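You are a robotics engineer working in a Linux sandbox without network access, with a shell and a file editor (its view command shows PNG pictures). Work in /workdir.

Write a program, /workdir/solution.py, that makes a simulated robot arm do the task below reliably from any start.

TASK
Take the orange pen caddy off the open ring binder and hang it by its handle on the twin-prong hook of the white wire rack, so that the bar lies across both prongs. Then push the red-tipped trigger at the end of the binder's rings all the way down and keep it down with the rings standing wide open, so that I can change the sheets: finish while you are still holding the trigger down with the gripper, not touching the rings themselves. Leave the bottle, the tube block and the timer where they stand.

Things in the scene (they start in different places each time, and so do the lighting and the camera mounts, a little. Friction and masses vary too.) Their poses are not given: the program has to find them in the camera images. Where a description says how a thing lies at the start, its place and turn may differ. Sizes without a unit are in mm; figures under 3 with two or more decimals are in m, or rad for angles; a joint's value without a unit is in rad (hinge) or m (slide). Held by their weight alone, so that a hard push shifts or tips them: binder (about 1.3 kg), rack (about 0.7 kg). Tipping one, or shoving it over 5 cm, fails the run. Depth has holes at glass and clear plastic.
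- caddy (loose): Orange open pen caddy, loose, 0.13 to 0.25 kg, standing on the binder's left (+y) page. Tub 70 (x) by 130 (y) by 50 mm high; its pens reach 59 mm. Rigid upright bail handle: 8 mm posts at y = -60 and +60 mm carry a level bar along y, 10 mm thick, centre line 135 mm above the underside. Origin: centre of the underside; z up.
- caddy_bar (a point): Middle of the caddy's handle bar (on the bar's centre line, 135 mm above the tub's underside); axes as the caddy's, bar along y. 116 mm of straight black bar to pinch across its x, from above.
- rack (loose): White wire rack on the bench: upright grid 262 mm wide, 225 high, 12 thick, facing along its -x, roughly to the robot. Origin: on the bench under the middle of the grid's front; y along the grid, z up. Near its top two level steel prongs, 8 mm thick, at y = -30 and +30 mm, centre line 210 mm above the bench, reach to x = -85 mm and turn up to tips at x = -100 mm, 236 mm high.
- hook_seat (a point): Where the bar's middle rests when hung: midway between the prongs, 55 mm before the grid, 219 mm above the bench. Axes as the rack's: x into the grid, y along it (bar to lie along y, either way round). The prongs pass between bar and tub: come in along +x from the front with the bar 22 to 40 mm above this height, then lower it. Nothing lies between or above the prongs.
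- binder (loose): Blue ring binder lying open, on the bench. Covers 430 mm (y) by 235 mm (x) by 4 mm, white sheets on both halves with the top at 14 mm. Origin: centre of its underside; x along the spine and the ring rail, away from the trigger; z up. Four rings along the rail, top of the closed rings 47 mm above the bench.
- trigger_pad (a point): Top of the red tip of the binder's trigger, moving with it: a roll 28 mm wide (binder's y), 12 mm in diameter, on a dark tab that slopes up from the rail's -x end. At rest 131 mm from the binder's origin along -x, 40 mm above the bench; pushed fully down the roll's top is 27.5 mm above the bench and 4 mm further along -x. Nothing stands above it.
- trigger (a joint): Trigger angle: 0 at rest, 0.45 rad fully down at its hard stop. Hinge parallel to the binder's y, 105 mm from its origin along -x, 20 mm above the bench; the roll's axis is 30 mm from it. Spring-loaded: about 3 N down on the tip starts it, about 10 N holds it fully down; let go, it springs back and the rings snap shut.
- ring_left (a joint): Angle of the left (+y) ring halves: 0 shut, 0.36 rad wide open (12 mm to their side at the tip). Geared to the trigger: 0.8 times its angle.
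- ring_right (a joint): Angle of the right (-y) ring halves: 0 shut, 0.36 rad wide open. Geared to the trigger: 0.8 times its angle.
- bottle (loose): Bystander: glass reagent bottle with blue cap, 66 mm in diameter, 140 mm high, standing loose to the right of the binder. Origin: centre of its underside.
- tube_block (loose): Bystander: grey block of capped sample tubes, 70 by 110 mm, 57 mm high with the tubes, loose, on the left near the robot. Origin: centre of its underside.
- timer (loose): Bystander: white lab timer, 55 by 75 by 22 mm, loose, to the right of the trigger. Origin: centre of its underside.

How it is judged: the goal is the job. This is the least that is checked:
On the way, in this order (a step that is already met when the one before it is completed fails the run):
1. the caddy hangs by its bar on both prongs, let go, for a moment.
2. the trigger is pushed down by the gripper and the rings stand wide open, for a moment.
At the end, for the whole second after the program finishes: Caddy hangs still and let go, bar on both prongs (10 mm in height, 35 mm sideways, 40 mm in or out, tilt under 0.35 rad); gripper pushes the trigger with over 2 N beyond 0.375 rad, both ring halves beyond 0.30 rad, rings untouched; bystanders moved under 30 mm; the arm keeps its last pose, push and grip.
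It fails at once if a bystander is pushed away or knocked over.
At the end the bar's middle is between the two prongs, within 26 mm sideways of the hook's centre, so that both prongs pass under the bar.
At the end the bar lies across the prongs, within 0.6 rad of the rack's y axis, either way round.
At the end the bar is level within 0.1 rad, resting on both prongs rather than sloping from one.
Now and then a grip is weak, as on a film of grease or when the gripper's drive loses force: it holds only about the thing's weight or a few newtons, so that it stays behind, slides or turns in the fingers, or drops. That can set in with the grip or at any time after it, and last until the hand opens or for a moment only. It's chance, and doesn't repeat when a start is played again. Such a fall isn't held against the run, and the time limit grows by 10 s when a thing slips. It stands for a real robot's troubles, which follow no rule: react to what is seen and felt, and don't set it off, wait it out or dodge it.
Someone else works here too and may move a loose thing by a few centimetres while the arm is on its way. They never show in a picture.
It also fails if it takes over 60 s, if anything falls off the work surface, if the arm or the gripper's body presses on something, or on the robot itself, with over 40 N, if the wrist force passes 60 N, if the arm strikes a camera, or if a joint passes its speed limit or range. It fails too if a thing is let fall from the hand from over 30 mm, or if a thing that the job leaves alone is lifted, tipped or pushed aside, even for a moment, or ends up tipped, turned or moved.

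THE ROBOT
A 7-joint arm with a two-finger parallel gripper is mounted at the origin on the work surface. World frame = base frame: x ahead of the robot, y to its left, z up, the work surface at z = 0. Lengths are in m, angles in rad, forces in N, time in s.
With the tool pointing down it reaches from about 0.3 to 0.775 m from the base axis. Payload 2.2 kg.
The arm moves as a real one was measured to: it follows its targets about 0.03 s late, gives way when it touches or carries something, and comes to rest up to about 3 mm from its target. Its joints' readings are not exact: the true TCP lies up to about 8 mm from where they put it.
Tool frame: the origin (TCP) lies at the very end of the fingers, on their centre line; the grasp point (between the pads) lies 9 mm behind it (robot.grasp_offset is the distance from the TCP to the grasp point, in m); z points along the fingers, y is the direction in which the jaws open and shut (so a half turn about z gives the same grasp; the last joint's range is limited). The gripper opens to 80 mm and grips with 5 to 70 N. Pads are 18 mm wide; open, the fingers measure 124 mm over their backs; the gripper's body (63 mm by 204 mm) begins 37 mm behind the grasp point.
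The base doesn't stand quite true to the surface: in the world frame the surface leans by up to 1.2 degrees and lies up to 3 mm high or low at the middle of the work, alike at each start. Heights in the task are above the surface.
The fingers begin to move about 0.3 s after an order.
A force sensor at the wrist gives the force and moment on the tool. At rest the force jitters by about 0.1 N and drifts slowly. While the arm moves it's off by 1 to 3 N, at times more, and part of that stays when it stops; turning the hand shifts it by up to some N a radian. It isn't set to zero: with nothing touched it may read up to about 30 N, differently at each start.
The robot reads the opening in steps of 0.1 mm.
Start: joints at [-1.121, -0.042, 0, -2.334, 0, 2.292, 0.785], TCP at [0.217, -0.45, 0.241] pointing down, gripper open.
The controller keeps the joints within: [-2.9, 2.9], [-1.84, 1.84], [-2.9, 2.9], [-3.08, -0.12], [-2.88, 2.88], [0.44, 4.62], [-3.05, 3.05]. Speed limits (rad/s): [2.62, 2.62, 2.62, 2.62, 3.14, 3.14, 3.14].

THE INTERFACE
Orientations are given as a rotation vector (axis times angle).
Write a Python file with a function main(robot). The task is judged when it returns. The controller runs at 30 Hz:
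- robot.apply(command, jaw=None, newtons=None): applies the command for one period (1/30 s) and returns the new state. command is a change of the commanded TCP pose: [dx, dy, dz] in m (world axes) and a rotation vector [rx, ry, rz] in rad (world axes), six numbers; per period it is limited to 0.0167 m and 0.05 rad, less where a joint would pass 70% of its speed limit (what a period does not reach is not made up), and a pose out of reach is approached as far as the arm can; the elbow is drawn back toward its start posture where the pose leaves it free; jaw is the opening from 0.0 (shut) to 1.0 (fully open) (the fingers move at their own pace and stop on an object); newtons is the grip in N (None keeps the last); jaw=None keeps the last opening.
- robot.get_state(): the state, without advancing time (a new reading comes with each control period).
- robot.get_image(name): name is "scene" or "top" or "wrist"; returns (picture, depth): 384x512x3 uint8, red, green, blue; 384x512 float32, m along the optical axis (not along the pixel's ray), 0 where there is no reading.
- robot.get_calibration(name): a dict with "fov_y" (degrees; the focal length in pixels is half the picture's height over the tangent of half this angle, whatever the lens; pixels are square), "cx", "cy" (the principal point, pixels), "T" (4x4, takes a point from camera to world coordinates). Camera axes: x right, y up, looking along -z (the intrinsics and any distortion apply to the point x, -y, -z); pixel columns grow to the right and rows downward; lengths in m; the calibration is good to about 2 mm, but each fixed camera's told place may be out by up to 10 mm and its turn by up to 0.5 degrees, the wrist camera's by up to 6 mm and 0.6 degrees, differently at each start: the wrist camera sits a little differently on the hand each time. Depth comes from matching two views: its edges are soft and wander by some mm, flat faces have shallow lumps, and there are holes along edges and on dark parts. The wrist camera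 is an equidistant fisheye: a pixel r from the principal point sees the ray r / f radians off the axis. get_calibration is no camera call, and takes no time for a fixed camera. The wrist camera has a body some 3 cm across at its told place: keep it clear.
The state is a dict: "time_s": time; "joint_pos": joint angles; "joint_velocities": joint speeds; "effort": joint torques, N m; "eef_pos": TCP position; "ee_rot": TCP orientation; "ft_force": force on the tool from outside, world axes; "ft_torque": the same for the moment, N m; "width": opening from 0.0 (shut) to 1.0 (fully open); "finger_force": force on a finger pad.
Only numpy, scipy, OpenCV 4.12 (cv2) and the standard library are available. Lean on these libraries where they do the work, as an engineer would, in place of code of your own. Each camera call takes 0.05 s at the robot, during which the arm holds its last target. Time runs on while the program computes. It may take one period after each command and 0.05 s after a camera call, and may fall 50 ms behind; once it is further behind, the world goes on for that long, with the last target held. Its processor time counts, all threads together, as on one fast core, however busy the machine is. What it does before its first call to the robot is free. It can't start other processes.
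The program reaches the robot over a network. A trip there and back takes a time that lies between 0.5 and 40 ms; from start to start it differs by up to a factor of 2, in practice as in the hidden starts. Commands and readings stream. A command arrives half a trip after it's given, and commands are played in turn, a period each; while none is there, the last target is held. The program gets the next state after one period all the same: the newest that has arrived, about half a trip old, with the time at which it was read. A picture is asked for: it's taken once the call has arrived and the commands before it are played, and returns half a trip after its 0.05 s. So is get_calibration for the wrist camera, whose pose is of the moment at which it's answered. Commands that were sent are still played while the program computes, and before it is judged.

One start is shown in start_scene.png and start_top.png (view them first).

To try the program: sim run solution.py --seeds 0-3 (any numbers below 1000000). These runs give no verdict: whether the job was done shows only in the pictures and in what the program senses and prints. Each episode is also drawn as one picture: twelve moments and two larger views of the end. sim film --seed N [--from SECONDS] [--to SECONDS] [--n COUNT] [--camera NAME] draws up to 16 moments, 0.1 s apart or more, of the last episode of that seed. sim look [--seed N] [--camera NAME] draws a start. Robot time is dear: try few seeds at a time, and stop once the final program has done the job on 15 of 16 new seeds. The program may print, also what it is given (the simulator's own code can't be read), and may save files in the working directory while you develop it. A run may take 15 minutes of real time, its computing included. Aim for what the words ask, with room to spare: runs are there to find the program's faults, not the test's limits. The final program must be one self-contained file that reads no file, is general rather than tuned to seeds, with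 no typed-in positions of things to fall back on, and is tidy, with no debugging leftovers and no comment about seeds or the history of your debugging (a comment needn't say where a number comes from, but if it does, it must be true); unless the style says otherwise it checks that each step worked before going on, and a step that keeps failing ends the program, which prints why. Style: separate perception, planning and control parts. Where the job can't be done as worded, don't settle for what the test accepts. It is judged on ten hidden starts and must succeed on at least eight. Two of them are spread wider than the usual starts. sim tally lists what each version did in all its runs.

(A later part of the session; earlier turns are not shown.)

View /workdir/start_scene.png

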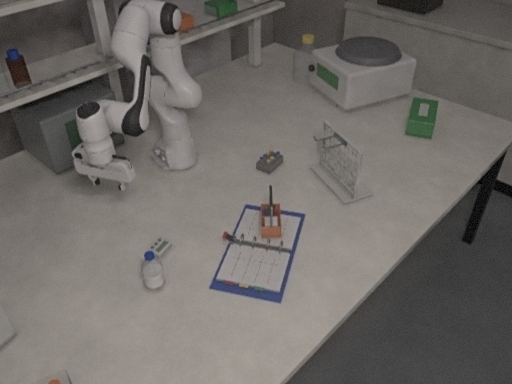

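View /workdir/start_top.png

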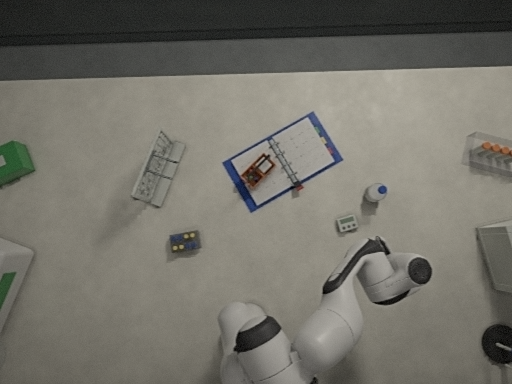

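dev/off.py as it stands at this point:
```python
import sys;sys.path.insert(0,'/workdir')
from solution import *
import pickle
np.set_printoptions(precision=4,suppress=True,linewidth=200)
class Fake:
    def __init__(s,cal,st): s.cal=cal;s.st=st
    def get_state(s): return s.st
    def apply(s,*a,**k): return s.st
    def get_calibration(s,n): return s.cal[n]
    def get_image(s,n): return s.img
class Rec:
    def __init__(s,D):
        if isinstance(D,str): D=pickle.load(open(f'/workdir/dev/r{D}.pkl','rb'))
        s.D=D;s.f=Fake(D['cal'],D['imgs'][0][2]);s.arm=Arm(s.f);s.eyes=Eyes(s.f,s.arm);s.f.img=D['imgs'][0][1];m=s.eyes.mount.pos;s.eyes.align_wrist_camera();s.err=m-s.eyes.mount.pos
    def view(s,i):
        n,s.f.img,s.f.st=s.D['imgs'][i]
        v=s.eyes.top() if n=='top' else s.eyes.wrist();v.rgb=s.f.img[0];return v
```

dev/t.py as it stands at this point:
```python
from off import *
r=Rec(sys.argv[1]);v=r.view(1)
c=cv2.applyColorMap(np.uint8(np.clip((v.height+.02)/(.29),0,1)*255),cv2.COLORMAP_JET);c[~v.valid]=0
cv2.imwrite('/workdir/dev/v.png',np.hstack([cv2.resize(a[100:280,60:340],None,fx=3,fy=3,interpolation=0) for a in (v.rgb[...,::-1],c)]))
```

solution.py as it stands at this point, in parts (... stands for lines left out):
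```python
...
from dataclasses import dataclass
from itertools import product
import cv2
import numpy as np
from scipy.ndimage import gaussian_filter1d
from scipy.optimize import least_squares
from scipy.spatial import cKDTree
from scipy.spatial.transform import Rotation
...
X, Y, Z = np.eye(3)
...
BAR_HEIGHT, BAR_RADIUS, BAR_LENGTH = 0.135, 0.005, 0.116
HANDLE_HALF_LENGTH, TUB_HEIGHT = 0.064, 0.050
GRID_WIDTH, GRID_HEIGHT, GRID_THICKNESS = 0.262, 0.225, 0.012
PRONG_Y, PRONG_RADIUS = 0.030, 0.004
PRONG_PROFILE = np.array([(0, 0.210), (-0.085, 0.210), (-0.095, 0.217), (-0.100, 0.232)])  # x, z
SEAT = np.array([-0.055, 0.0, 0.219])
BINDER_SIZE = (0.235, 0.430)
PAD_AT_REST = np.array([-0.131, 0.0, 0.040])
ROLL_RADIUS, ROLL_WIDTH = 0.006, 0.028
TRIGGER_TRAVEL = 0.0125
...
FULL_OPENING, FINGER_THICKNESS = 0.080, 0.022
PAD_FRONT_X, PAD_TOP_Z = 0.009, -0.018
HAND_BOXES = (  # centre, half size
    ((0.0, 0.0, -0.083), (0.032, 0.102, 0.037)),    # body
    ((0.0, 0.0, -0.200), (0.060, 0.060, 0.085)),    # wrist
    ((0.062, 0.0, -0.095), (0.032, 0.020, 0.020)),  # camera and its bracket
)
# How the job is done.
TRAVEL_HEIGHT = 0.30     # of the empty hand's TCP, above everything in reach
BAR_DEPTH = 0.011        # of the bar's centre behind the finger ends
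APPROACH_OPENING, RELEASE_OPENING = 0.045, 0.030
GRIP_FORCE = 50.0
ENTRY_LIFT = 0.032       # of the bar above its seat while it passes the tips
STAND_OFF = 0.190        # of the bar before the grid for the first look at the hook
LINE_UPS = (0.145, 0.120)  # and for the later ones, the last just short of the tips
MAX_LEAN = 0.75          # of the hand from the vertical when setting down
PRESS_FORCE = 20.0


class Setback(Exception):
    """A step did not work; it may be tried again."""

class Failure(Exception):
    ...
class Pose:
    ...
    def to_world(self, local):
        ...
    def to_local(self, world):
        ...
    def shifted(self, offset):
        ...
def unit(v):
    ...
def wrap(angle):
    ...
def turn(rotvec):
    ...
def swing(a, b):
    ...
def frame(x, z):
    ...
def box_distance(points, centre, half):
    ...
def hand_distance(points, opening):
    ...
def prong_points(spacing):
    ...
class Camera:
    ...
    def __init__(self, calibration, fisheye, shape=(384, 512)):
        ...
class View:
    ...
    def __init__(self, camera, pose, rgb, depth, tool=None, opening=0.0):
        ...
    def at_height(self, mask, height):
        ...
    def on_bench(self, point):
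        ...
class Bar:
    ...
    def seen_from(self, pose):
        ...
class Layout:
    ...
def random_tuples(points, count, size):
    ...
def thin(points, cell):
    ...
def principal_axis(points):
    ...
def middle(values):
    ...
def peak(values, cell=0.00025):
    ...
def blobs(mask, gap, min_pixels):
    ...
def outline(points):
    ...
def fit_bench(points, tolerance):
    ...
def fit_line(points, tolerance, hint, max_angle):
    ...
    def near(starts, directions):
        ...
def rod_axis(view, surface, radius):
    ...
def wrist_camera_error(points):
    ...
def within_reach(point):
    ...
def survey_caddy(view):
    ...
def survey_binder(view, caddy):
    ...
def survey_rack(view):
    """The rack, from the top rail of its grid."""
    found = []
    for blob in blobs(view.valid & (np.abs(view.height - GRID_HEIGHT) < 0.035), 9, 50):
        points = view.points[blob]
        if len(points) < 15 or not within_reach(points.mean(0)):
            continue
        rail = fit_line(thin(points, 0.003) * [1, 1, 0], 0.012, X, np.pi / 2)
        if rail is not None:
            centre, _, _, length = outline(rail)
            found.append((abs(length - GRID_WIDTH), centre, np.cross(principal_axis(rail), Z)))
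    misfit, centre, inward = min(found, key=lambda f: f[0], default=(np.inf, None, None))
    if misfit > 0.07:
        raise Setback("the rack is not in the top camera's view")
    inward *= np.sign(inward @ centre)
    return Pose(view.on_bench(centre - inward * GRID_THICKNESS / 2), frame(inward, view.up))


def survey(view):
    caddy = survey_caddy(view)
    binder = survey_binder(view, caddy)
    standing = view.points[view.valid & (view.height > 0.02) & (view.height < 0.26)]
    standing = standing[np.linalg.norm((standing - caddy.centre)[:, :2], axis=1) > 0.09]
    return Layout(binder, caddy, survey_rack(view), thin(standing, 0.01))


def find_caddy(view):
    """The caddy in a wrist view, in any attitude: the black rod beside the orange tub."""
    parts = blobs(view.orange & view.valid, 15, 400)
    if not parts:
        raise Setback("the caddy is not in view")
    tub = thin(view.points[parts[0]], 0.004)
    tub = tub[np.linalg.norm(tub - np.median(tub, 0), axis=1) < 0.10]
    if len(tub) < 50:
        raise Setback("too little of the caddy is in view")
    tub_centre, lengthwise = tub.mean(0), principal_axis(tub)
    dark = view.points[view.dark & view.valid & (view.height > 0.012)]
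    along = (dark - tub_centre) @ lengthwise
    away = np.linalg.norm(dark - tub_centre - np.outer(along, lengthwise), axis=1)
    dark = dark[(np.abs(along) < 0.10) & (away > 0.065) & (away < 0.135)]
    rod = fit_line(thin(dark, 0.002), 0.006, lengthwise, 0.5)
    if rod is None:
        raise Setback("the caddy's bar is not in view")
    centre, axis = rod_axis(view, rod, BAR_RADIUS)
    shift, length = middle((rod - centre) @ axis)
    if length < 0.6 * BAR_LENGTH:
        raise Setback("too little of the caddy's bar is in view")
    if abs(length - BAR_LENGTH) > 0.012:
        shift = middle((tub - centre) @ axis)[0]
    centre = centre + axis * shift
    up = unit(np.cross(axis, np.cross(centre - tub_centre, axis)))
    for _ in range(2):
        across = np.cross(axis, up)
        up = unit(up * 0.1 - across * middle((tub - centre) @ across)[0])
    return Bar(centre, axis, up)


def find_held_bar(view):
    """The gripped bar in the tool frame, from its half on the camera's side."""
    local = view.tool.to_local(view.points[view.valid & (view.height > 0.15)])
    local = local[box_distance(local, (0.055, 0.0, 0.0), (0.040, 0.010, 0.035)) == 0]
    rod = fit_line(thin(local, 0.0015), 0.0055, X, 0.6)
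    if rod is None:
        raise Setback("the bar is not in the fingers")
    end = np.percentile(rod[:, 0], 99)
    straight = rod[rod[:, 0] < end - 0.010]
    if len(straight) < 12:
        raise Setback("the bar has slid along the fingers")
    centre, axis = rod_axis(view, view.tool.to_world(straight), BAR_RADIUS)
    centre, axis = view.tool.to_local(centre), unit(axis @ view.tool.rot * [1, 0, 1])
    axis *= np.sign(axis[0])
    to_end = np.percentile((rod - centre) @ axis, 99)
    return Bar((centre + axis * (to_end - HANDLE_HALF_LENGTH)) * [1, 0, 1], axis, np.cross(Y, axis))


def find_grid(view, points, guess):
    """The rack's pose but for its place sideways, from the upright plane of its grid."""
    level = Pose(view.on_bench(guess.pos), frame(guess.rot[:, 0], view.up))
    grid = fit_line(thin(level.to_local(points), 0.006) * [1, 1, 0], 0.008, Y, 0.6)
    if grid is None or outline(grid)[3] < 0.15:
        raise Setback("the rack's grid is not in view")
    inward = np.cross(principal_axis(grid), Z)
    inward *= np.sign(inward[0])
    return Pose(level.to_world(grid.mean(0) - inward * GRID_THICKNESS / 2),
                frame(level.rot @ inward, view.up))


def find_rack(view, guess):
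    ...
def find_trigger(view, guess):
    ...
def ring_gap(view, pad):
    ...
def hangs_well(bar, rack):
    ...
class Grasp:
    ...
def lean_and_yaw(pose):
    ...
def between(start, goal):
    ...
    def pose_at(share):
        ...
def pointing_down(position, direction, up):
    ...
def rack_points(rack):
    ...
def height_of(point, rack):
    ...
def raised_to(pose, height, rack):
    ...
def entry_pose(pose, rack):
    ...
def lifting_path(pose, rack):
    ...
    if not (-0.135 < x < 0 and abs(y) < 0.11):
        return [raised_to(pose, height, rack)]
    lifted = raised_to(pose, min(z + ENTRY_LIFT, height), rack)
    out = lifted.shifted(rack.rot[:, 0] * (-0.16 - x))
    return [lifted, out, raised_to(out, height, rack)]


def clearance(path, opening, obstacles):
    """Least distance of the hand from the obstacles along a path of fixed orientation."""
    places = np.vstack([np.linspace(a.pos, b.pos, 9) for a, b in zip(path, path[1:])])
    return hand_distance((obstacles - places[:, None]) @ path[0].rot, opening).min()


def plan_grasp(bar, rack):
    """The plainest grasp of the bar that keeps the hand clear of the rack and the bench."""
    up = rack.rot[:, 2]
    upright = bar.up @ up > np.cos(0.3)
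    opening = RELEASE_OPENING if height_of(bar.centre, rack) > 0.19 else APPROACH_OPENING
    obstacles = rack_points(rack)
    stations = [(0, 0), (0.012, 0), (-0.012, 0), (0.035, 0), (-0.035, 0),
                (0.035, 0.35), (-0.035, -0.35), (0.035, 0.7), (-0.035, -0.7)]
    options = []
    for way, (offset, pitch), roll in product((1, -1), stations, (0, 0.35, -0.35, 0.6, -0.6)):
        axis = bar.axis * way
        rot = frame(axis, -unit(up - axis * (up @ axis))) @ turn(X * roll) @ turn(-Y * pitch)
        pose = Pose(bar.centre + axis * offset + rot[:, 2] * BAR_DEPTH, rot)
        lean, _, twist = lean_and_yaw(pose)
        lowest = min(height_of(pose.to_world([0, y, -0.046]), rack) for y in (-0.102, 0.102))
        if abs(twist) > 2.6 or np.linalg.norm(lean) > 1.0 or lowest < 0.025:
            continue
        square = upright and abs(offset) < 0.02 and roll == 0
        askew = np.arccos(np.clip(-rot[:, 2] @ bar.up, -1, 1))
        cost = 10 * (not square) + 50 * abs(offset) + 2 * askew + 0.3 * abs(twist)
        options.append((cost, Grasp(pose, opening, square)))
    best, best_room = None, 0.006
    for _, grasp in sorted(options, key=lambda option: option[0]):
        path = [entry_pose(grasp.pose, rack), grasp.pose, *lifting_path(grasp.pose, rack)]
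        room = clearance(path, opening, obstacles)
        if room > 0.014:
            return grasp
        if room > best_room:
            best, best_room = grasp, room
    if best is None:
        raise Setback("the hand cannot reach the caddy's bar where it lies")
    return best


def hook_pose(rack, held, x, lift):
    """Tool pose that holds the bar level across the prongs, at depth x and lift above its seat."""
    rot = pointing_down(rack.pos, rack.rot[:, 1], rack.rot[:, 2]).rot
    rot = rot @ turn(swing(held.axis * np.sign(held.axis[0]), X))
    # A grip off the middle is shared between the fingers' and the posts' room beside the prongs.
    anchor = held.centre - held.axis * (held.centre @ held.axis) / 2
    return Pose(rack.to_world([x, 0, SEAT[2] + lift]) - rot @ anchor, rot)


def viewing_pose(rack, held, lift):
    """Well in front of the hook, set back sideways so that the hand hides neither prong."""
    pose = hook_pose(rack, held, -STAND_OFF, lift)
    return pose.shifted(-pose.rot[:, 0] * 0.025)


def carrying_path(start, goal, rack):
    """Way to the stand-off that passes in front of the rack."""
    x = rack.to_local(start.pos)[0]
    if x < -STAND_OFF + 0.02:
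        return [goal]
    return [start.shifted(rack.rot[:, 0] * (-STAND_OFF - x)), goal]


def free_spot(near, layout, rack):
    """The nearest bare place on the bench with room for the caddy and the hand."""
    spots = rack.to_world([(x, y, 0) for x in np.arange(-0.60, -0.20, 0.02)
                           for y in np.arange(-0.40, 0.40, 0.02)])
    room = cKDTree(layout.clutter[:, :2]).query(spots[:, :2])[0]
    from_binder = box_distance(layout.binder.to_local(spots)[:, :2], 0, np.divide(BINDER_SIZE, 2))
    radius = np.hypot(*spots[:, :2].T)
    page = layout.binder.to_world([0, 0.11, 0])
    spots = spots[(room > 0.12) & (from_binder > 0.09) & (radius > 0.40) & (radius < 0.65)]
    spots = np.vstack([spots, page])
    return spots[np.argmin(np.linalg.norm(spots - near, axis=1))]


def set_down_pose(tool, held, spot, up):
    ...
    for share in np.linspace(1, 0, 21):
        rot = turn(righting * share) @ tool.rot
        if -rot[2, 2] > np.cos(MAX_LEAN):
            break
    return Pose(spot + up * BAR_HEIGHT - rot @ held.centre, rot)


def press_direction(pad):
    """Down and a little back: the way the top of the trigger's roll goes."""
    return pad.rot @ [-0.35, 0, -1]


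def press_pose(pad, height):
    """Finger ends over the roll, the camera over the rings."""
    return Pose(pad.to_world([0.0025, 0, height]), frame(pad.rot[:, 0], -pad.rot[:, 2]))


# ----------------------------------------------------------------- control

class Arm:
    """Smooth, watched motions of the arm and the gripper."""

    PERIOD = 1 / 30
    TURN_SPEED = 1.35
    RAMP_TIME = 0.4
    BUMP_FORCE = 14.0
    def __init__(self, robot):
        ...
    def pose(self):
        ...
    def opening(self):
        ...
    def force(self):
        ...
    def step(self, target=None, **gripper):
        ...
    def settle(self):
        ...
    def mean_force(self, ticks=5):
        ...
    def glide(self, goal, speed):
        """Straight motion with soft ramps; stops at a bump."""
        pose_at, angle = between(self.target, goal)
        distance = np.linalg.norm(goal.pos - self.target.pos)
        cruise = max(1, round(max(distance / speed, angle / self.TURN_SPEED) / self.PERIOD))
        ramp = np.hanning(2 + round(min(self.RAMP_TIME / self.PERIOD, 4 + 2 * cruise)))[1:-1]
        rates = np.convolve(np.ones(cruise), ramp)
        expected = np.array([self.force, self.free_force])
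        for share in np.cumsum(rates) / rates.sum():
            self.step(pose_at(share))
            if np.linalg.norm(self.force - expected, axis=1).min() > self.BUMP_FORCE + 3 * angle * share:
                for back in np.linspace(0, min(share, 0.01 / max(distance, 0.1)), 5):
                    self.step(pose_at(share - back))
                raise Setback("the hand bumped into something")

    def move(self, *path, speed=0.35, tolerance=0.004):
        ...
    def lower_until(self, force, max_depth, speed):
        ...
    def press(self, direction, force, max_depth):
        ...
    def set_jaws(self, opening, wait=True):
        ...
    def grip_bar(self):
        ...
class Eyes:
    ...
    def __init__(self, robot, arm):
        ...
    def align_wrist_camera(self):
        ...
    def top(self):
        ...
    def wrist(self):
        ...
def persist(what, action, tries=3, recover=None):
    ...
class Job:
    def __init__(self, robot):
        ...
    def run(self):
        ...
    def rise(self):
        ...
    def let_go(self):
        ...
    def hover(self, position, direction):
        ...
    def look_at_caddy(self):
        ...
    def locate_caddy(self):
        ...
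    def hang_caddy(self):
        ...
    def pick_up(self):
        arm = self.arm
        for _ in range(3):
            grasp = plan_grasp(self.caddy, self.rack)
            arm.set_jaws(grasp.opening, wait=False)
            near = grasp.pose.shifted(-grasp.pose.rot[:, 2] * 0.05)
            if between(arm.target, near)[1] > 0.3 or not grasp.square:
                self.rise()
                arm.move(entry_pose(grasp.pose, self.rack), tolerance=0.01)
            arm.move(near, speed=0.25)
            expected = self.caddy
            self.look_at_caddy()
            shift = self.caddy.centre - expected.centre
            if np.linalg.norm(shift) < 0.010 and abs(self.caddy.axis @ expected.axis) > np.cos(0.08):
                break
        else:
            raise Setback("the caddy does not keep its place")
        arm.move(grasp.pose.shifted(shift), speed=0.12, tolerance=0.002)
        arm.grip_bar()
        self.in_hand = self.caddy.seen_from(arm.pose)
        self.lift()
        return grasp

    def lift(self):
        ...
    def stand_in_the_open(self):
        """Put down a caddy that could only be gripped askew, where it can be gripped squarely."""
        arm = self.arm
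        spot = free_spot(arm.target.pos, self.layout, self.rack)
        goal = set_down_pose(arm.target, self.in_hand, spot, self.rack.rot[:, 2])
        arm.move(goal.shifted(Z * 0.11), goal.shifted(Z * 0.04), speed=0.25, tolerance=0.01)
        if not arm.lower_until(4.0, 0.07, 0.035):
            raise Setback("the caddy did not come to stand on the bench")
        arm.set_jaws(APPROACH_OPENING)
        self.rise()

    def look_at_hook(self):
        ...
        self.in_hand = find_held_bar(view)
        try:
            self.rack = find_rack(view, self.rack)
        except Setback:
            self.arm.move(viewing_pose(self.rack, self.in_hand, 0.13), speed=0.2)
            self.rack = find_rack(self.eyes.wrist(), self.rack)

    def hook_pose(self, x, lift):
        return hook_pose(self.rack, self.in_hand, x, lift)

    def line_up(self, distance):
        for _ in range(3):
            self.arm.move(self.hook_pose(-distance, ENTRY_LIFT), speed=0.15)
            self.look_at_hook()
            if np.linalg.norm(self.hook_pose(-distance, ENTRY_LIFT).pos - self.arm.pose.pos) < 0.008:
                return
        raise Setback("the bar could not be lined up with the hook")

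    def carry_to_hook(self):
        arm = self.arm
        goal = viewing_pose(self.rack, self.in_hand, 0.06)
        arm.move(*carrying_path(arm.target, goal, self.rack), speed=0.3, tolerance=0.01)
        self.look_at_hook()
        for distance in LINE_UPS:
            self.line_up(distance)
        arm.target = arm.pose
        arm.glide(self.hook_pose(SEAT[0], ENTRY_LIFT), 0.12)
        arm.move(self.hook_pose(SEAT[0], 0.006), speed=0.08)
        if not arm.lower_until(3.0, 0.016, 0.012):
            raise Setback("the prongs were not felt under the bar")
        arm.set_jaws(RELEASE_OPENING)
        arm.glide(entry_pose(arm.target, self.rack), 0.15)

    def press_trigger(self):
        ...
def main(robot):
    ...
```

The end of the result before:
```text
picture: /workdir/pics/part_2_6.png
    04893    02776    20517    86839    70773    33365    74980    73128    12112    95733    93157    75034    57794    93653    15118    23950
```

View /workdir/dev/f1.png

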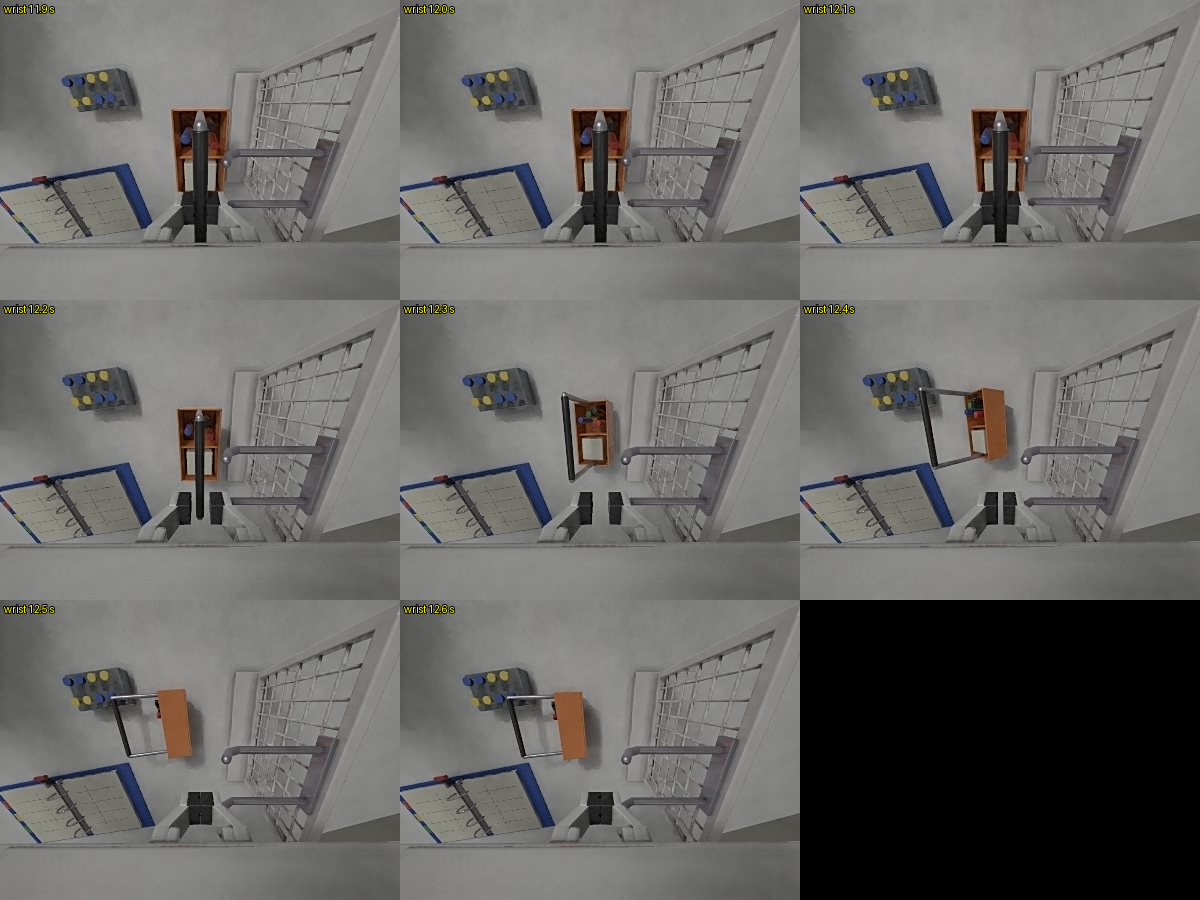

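```bash
cd /workdir; python3 - <<'E'
exec(open('dev/ed.py').read())
# survey
between("    for blob in blobs(view.valid & (np.abs(view.height - GRID_HEIGHT)","    misfit, centre, inward",'''    for blob in blobs(view.valid & (view.height > 0.14) & (view.height < 0.26), 9, 50):
        points = view.at_height(blob, GRID_HEIGHT)
        if len(points) < 15 or not within_reach(points.mean(0)):
            continue
        rail = fit_line(points[::1 + len(points) // 600], 0.011, X, np.pi / 2)
        if rail is not None:
            centre, _, _, length = outline(rail)
            misfit = abs(length - GRID_WIDTH) + 0.1 * (1 - len(rail) / min(len(points), 600))
            found.append((misfit, centre, unit(np.cross(principal_axis(rail), Z))))
''')
rep("    if misfit > 0.07:","    if misfit > 0.12:")
# held roll
between("    up = unit(np.cross(axis, np.cross(centre - tub_centre","def find_held_bar",'''    return Bar(centre, axis, caddy_up(tub, centre, axis))


''')
rep("def find_caddy(view):",'''def caddy_up(tub, centre, axis):
    """Direction from the middle of the tub's points to the bar."""
    up = unit(np.cross(axis, np.cross(centre - tub.mean(0), axis)))
    for _ in range(2):
        across = np.cross(axis, up)
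        up = unit(up * 0.1 - across * middle((tub - centre) @ across)[0])
    return up


def find_caddy(view):''')
rep("""    local = view.tool.to_local(view.points[view.valid & (view.height > 0.15)])
    local = local[box_distance(local, (0.055, 0.0, 0.0), (0.040, 0.010, 0.035)) == 0]
    rod = fit_line(thin(local, 0.0015), 0.0055, X, 0.6)
""","""    local = view.tool.to_local(view.points[view.valid & (view.height > 0.10)])
    rod = local[box_distance(local, (0.055, 0.0, 0.0), (0.040, 0.010, 0.035)) == 0]
    rod = fit_line(thin(rod, 0.0015), 0.0055, X, 0.6)
""")
between("    return Bar((centre + axis * (to_end","def find_grid",'''    centre = (centre + axis * (to_end - HANDLE_HALF_LENGTH)) * [1, 0, 1]
    down = np.cross(axis, Y)
    rim = Pose(centre + down * (BAR_HEIGHT - TUB_HEIGHT), frame(axis, down))
    tub = local[box_distance(rim.to_local(local), (0, 0, 0.004), (0.055, 0.065, 0.012)) == 0]
    if len(tub) < 200:
        raise Setback("the tub is not under the fingers")
    return Bar(centre, axis, caddy_up(tub, centre, axis))


''')
between("    rot = pointing_down(rack.pos, rack.rot[:, 1], rack.rot[:, 2]).rot\n","    # A grip off",'''    rot = pointing_down(rack.pos, rack.rot[:, 1], rack.rot[:, 2]).rot
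    rot = rot @ frame(held.axis * np.sign(held.axis[0]), -held.up).T
''')
rep("holds the bar level across the prongs","holds the caddy plumb across the prongs")
# planning
between("def clearance","def hook_pose",'''def clearance(path, opening, obstacles):
    """Least distance of the hand from the obstacles along a path."""
    ways = [between(a, b)[0] for a, b in zip(path, path[1:])]
    local = [pose_at(share).to_local(obstacles) for pose_at in ways for share in np.linspace(0, 1, 8)]
    return hand_distance(np.array(local), opening).min()


def feasible(pose, opening, rack):
    """Whether the arm can take a pose with the hand off the bench."""
    lean, _, twist = lean_and_yaw(pose)
    wrist = pose.pos - pose.rot[:, 2] * 0.21
    corners = [(0, side * y, z) for side in (1, -1) for y, z in ((0.102, -0.03), (opening / 2 + 0.012, 0))]
    return (abs(twist) < 2.6 and np.linalg.norm(lean) < 1.0 and 0.28 < np.hypot(*wrist[:2]) < 0.82
            and rack.to_local(pose.to_world(corners))[:, 2].min() > 0.006)


def plan_grasp(bar, rack, clutter):
    """The plainest grasp of the bar that keeps the hand clear of the rack and the bench."""
    up = rack.rot[:, 2]
    upright = bar.up @ up > np.cos(0.3)
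    standing = upright and height_of(bar.centre, rack) < 0.19
    opening = APPROACH_OPENING if standing else RELEASE_OPENING
    tub = Pose(bar.centre, frame(bar.axis, bar.up)).to_world(
        list(product(np.linspace(-0.065, 0.065, 5), (-0.035, 0.035), (-0.135, -0.085))))
    low = np.vstack([tub, clutter[(np.linalg.norm(clutter - bar.centre, axis=1) < 0.2) & (clutter[:, 2] < 0.15)]])
    stations = [(0, 0), (0.012, 0), (-0.012, 0), (0.035, 0), (-0.035, 0),
                (0.035, 0.35), (-0.035, -0.35), (0.035, 0.7), (-0.035, -0.7)]
    options = []
    for way, (offset, pitch), roll in product((1, -1), stations, (0, 0.35, -0.35, 0.6, -0.6)):
        axis = bar.axis * way
        rot = frame(axis, -unit(up - axis * (up @ axis))) @ turn(X * roll) @ turn(-Y * pitch)
        pose = Pose(bar.centre + axis * offset + rot[:, 2] * BAR_DEPTH, rot)
        if feasible(pose, opening, rack):
            square = upright and abs(offset) < 0.02 and roll == 0
            askew = np.linalg.norm(swing(-rot[:, 2], bar.up))
            crowded = hand_distance(pose.to_local(low), opening).min() < 0.006
            cost = 10 * (not square) + 5 * crowded + 50 * abs(offset) + 2 * askew + 0.3 * abs(lean_and_yaw(pose)[2])
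            options.append((cost, Grasp(pose, opening, square)))
    obstacles = rack_points(rack)
    best, best_room = None, 0.006
    for _, grasp in sorted(options, key=lambda option: option[0]):
        path = [entry_pose(grasp.pose, rack), grasp.pose, *lifting_path(grasp.pose, rack)]
        room = clearance(path, opening, obstacles)
        if room > 0.014:
            return grasp
        if room > best_room:
            best, best_room = grasp, room
    if best is None:
        raise Setback("the hand cannot reach the caddy's bar where it lies")
    return best


''')
between("def free_spot","def press_direction",'''def free_spots(layout, rack):
    """Bare places on the bench with room for the caddy, and the page it came from."""
    spots = rack.to_world(list(product(np.arange(-0.60, -0.20, 0.04), np.arange(-0.40, 0.41, 0.04), [0])))
    room = cKDTree(layout.clutter[:, :2]).query(spots[:, :2])[0]
    from_binder = box_distance(layout.binder.to_local(spots)[:, :2], 0, np.divide(BINDER_SIZE, 2))
    radius = np.hypot(*spots[:, :2].T)
    bare = (room > 0.13) & (from_binder > 0.11) & (radius > 0.40) & (radius < 0.68)
    return np.vstack([spots[bare], layout.binder.to_world([0, 0.115, 0.01])])


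def plan_set_down(tool, held, layout, rack):
    """Path to just above a free spot, the caddy as upright as the hand's lean allows."""
    up = rack.rot[:, 2]
    righting = swing(tool.rot @ held.up, up)
    for share in np.linspace(1, 0, 21):
        righted = turn(righting * share) @ tool.rot
        if -righted[2, 2] > np.cos(MAX_LEAN):
            break
    options = []
    for spot, yaw in product(free_spots(layout, rack), np.linspace(-np.pi, np.pi, 8, endpoint=False)):
        rot = turn(up * yaw) @ righted
        goal = Pose(spot + up * BAR_HEIGHT - rot @ held.centre, rot)
        options.append((np.linalg.norm(goal.pos - tool.pos) + 0.15 * abs(yaw), goal))
    obstacles = rack_points(rack)
    for _, goal in sorted(options, key=lambda option: option[0]):
        path = [goal.shifted(Z * 0.11), goal.shifted(Z * 0.03)]
        if (feasible(goal, APPROACH_OPENING, rack) and between(tool, goal)[1] < 3.0
                and clearance([path[0], goal, entry_pose(goal, rack)], APPROACH_OPENING, obstacles) > 0.04
                and clearance([tool, path[0]], 2 * BAR_RADIUS, obstacles) > 0.008):
            return path
    raise Setback("there is no free place to stand the caddy")


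''')
between("        spot = free_spot(","        if not arm.lower_until(4.0",'''        arm.move(*plan_set_down(arm.target, self.in_hand, self.layout, self.rack), speed=0.25, tolerance=0.01)
''')
rep("plan_grasp(self.caddy, self.rack)","plan_grasp(self.caddy, self.rack, self.layout.clutter)")
rep("MAX_LEAN = 0.75 ","MAX_LEAN = 0.70 ")
# line up once
rep("LINE_UPS = (0.145, 0.120)  # and for the later ones, the last just short of the tips","LINE_UP = 0.128          # and for the last, just short of the tips")
rep("""        for distance in LINE_UPS:
            self.line_up(distance)
""","        self.line_up()\n")
rep("def line_up(self, distance)","def line_up(self)");rep("-distance, ENTRY","-LINE_UP, ENTRY")
# pacing
between("        for share in np.cumsum(rates)","            if np.linalg.norm(self.force - expected",'''        shares, tick, pace = np.r_[0, np.cumsum(rates) / rates.sum()], 0.0, 1.0
        while tick < len(rates):
            haste = np.max(np.abs(self.state["joint_velocities"]) / self.JOINT_SPEEDS) / 0.55
            pace = np.clip(pace / max(haste, 0.8) ** 0.4, 0.25, 1.0)
            tick += pace
            share = np.interp(tick, np.arange(len(shares)), shares)
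            self.step(pose_at(share))
''')
rep("    TURN_SPEED = 1.35\n","    JOINT_SPEEDS = np.array([2.62, 2.62, 2.62, 2.62, 3.14, 3.14, 3.14])\n    TURN_SPEED = 1.35\n")
rep('soft ramps; stops at a bump.','soft ramps; slows if a joint runs fast, stops at a bump.')
save()
E
sed -i 's/ free_spot/ /' dev/wrap.py
cat > dev/t.py <<'E'
from off import *
import glob,time
o=[]
for f in sorted(glob.glob('/workdir/dev/r?????.pkl')):
    r=Rec(f[-9:-4]);v=r.view(1)
    try: L=survey(v)
    except Setback as e: print(f,e);continue
    ya=lambda p:round(float(np.arctan2(p.rot[1,0],p.rot[0,0])),3)
    t=time.time();g=plan_grasp(L.caddy,L.rack,L.clutter);t=time.time()-t
    print(f[-9:-4],r.err,L.binder.pos[:2],ya(L.binder),L.rack.pos[:2],ya(L.rack),g.square,round(lean_and_yaw(g.pose)[2],2),round(t,3),len(free_spots(L,L.rack)))
    im=v.rgb[...,::-1].copy();c=r.D['cal']['top'];F=192/np.tan(np.radians(c['fov_y'])/2)
    im=cv2.resize(im,None,fx=2,fy=2)
    for P,col in ((rack_points(L.rack)[8::9][:14],(0,0,255)),(L.rack.to_world(prong_points(.02)),(0,0,255)),(free_spots(L,L.rack),(0,255,0)),([L.binder.to_world(PAD_AT_REST),L.caddy.centre],(0,255,255))):
        q=r.eyes.top_pose.to_local(P)
        for a in q: cv2.circle(im,(int(2*(c['cx']+F*a[0]/-a[2])),int(2*(c['cy']-F*a[1]/-a[2]))),1,col,-1)
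    o.append(im[200:520,120:620])
    for i in range(2,len(r.D['imgs'])):
        if r.D['imgs'][i][0]=='wrist' and .08<r.D['imgs'][i][2]['width']<.14:
            vv=r.view(i);print('    held',find_held_bar(vv).up)
o+=[o[0]*0]*(-len(o)%4)
cv2.imwrite('/workdir/dev/v.png',np.vstack([np.hstack(o[i:i+4]) for i in range(0,len(o),4)]))
E
python3 dev/t.py
```

View /workdir/dev/v.png

```text
00382 [-0.0006 -0.0013 -0.0014] [ 0.612 -0.083] -0.362 [0.4655 0.2927] 0.948 True 0.64 0.17 1
02776 [-0.0005  0.0027 -0.0019] [ 0.656  -0.1432] 0.4 [0.4673 0.2668] 0.815 True -1.55 0.034 2
04893 [-0.002  -0.0018 -0.0014] [ 0.6172 -0.0882] 0.243 [0.4664 0.2811] 0.914 True 0.84 0.048 2
12112 [-0.0033 -0.0007 -0.0034] [ 0.67   -0.2208] 0.19 [0.5555 0.3514] 1.137 True 1.47 0.041 10
15118 [-0.0029  0.0012  0.0016] [ 0.6615 -0.1388] 0.208 [0.5122 0.2779] 0.832 True 1.32 0.04 3
20358 [0.003  0.0019 0.0031] [ 0.6661 -0.2105] -0.292 [0.519  0.3348] 0.918 True 0.17 0.025 13
    held [-0.0095  0.0015 -1.    ]
    held [-0.0108  0.0006 -0.9999]
20517 [-0.0041 -0.0032  0.0024] [ 0.5663 -0.0581] -0.006 [0.4999 0.3212] 0.936 True 1.01 0.049 1
/workdir/dev/r23950.pkl the binder is not in the top camera's view
33365 [-0.0003  0.0031 -0.0031] [ 0.6447 -0.0251] -0.011 [0.5587 0.3096] 1.202 True 0.13 0.028 3
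52870 [ 0.0003  0.0009 -0.0029] [ 0.6234 -0.1863] -0.303 [0.6103 0.2838] 1.045 True 0.26 0.03 3
    held [ 0.0022  0.0058 -1.    ]
    held [ 0.0036  0.0074 -1.    ]
    held [ 0.0079  0.0079 -0.9999]
56038 [-0.0003  0.0024 -0.0044] [ 0.5861 -0.1194] -0.184 [0.5515 0.4345] 1.191 True 0.44 0.047 1
    held [ 0.0099  0.0044 -0.9999]
    held [ 0.0153  0.0055 -0.9999]
    held [ 0.0165 -0.0496 -0.9986]
    held [ 0.024  -0.0502 -0.9984]
    held [ 0.0212 -0.0481 -0.9986]
57794 [ 0.0003  0.0008 -0.0024] [ 0.553  -0.1903] 0.005 [0.4917 0.4149] 0.916 True 1.42 0.06 9
70773 [ 0.0022  0.0001 -0.0041] [ 0.653  -0.1394] -0.584 [0.6526 0.287 ] 1.012 True -0.12 0.032 8
73128 [ 0.0011 -0.005  -0.0039] [ 0.5502 -0.0104] -0.351 [0.598  0.3093] 1.196 True 0.12 0.03 1
74980 [-0.0025  0.0019 -0.0016] [ 0.5805 -0.0653] 0.039 [0.4552 0.3299] 0.859 True 0.93 0.058 2
/workdir/dev/r75034.pkl the binder is not in the top camera's view
86839 [-0.0051  0.0018  0.0014] [ 0.655  -0.2099] -0.405 [0.5547 0.2615] 0.998 True 0.13 0.025 8
93157 [-0.0033  0.0014 -0.0049] [ 0.6228 -0.0798] -0.312 [0.5247 0.3817] 1.159 True 0.49 0.026 1
93653 [ 0.0013  0.0003 -0.0014] [ 0.6083 -0.1747] -0.14 [0.5283 0.4491] 1.1 True 0.32 0.026 8
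94674 [-0.0029  0.0029 -0.0031] [ 0.6497 -0.0973] -0.305 [0.4857 0.4552] 0.791 True 0.75 0.083 31
    held [ 0.0137  0.0019 -0.9999]
    held [ 0.0154 -0.1173 -0.993 ]
95733 [ 0.0034 -0.0007 -0.0039] [ 0.6214 -0.2057] -0.039 [0.6006 0.3492] 1.056 True 1.01 0.08 1
96593 [0.0005 0.0003 0.0044] [ 0.5804 -0.1843] -0.359 [0.5299 0.4751] 0.993 True 0.21 0.029 15
    held [ 0.0131  0.0089 -0.9999]
    held [ 0.0073  0.0082 -0.9999]
96605 [-0.0049  0.001   0.0004] [ 0.6788 -0.1029] -0.238 [0.5601 0.4057] 0.887 True 0.06 0.032 22
    held [ 0.0115  0.0089 -0.9999]
    held [ 0.0059  0.0051 -1.    ]
```

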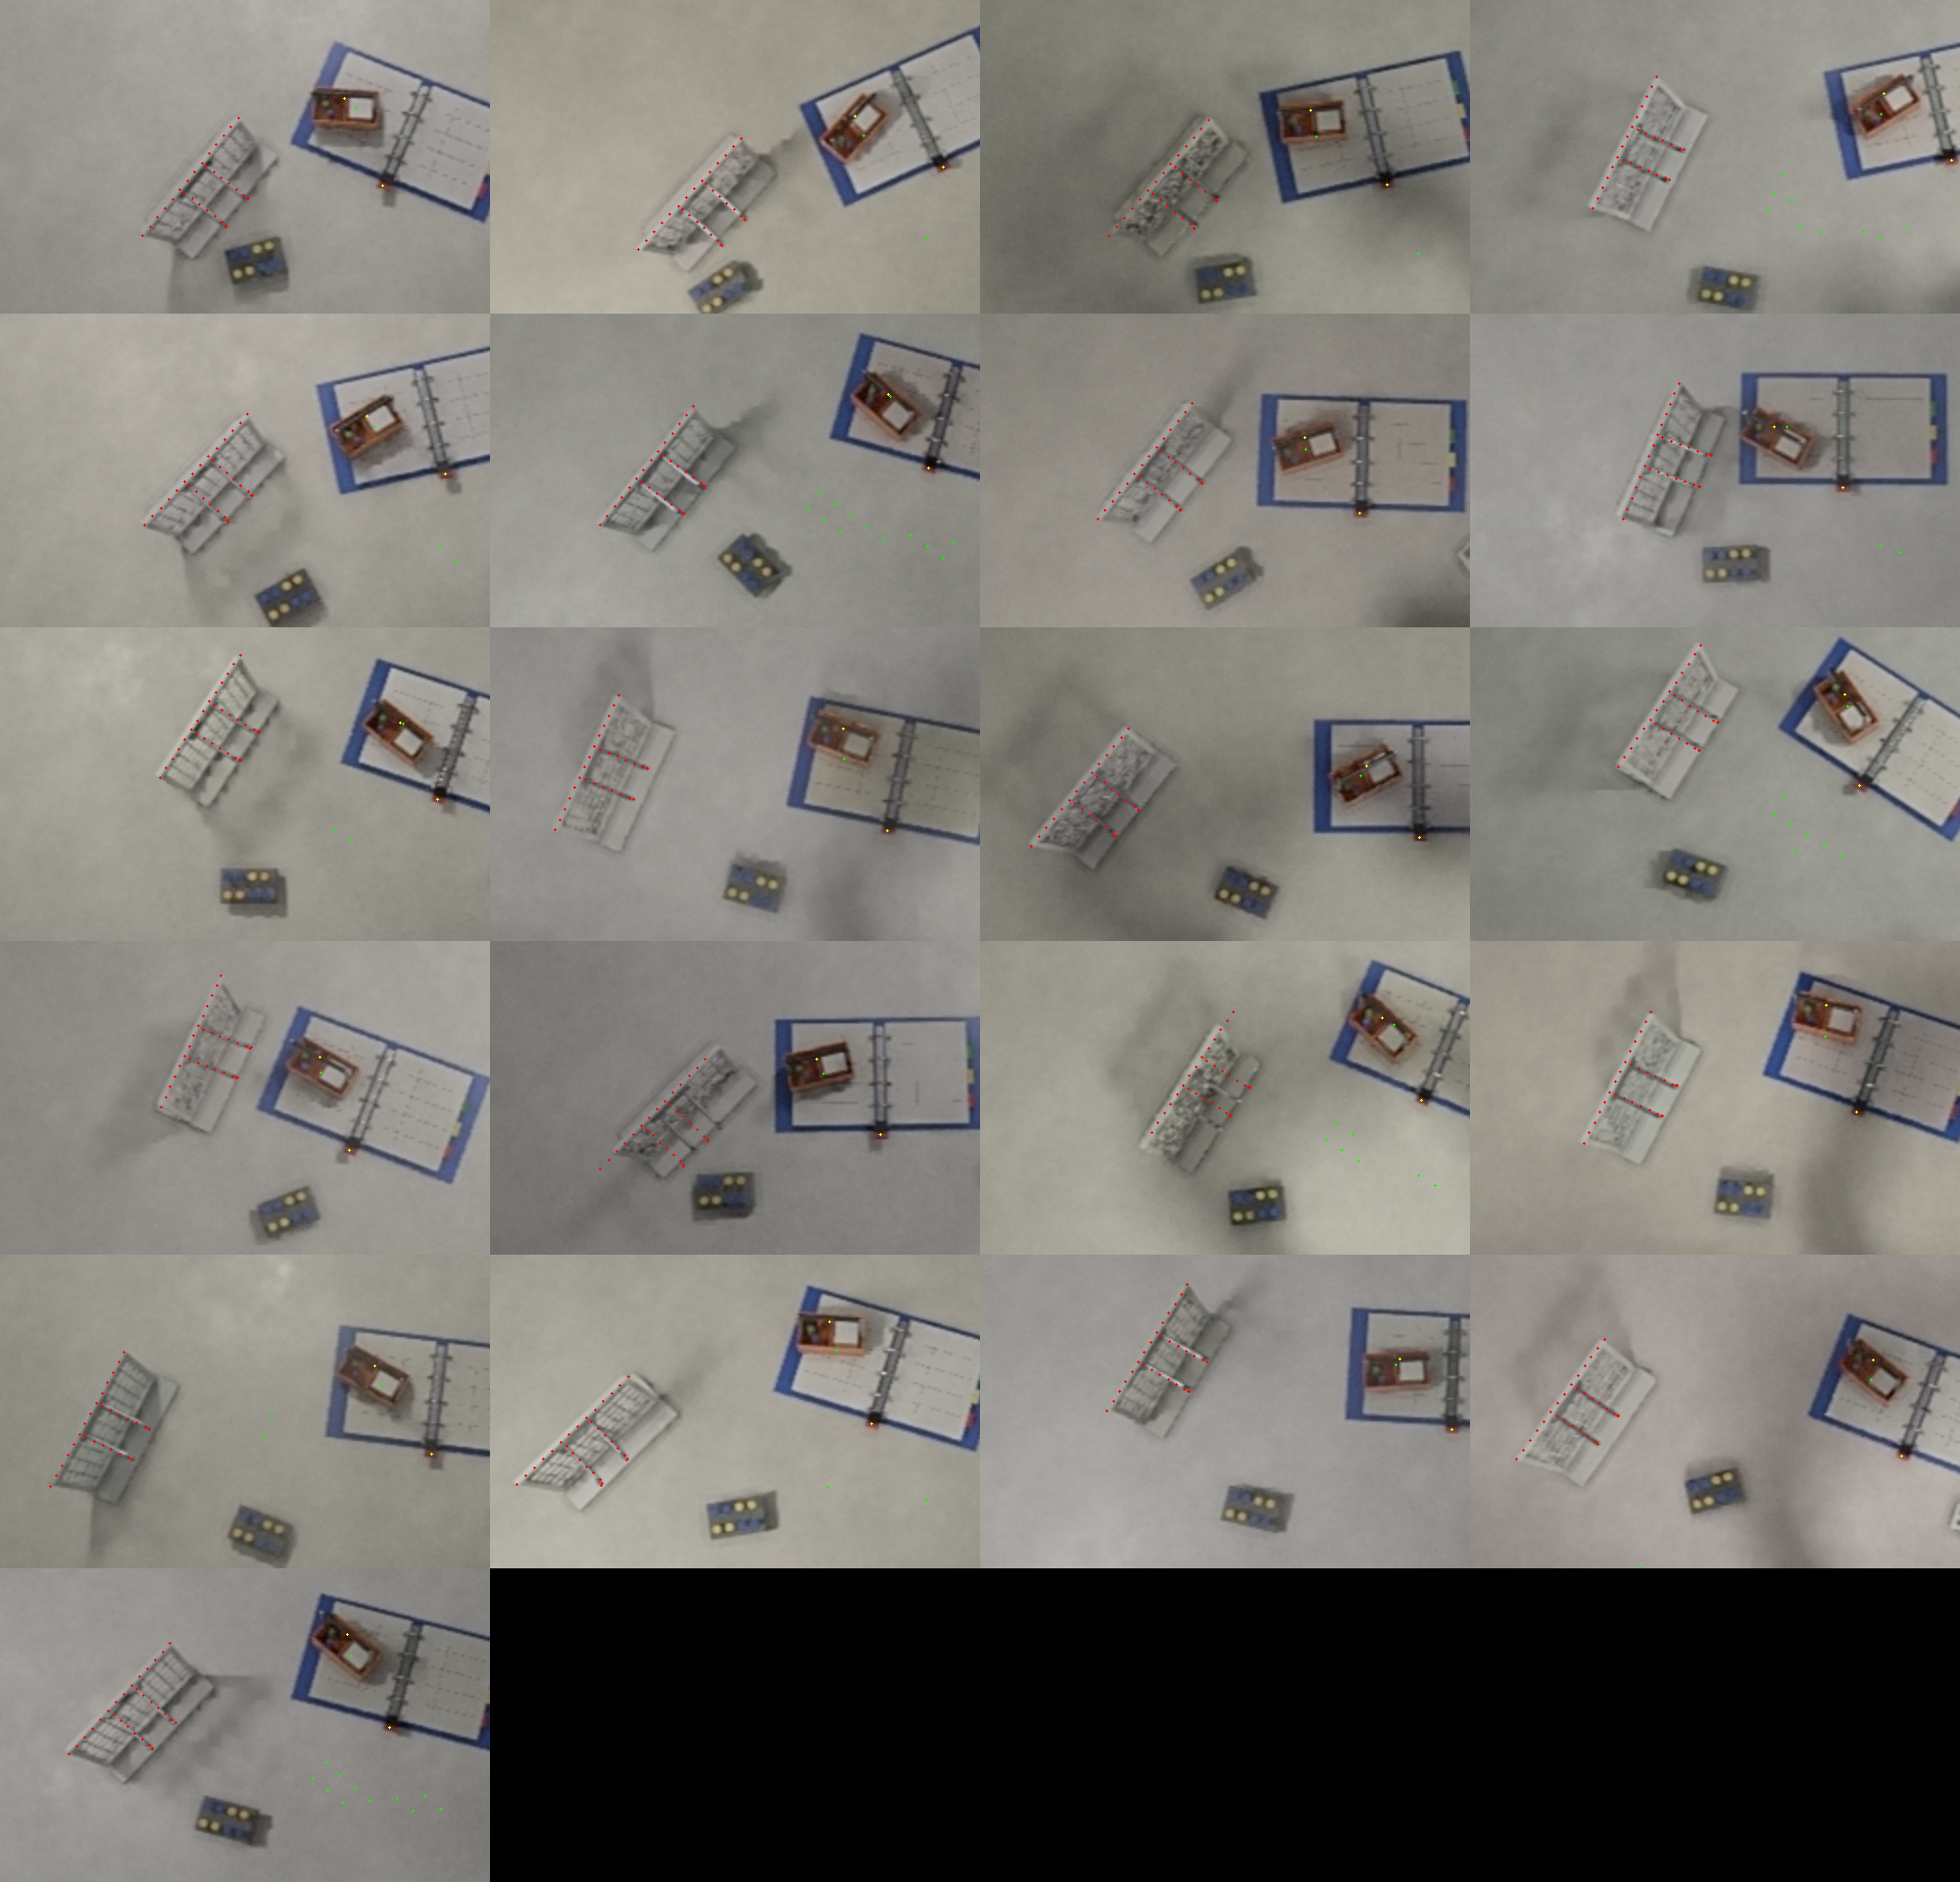

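```bash
cd /workdir; cat > dev/t3.py <<'E'
from off import *
o=[]
for t in '23950 75034 74980 86839'.split():
    r=Rec(t);v=r.view(1)
    c=cv2.applyColorMap(np.uint8(np.clip((v.height+.02)/(.29),0,1)*255),cv2.COLORMAP_JET);c[~v.valid]=0
    m=v.rgb[...,::-1]//2;m[v.blue]=(255,100,0);m[v.orange]=(0,140,255)
    o.append(np.hstack([cv2.resize(a[90:260,100:380],None,fx=2,fy=2,interpolation=0) for a in (v.rgb[...,::-1],m,c)]))
    print([np.round(outline(v.at_height(b,.004))[2:],3) for b in blobs(v.blue,3,40)])
cv2.imwrite('/workdir/dev/v.png',np.vstack(o))
E
python3 dev/t3.py
```

View /workdir/dev/v.png

```text
[array([0.099, 0.219]), array([0.12 , 0.232]), array([0.03 , 0.075]), array([0.039, 0.09 ]), array([0.02 , 0.038]), array([0.028, 0.028])]
[array([0.18 , 0.231]), array([0.029, 0.075]), array([0.033, 0.064]), array([0.015, 0.052])]
[array([0.189, 0.234]), array([0.193, 0.222]), array([0.03 , 0.074]), array([0.025, 0.031]), array([0.02 , 0.036]), array([0.028, 0.029]), array([0.008, 0.11 ])]
[array([0.2  , 0.234]), array([0.072, 0.2  ]), array([0.032, 0.079]), array([0.028, 0.031]), array([0.02, 0.04]), array([0.016, 0.04 ])]
```

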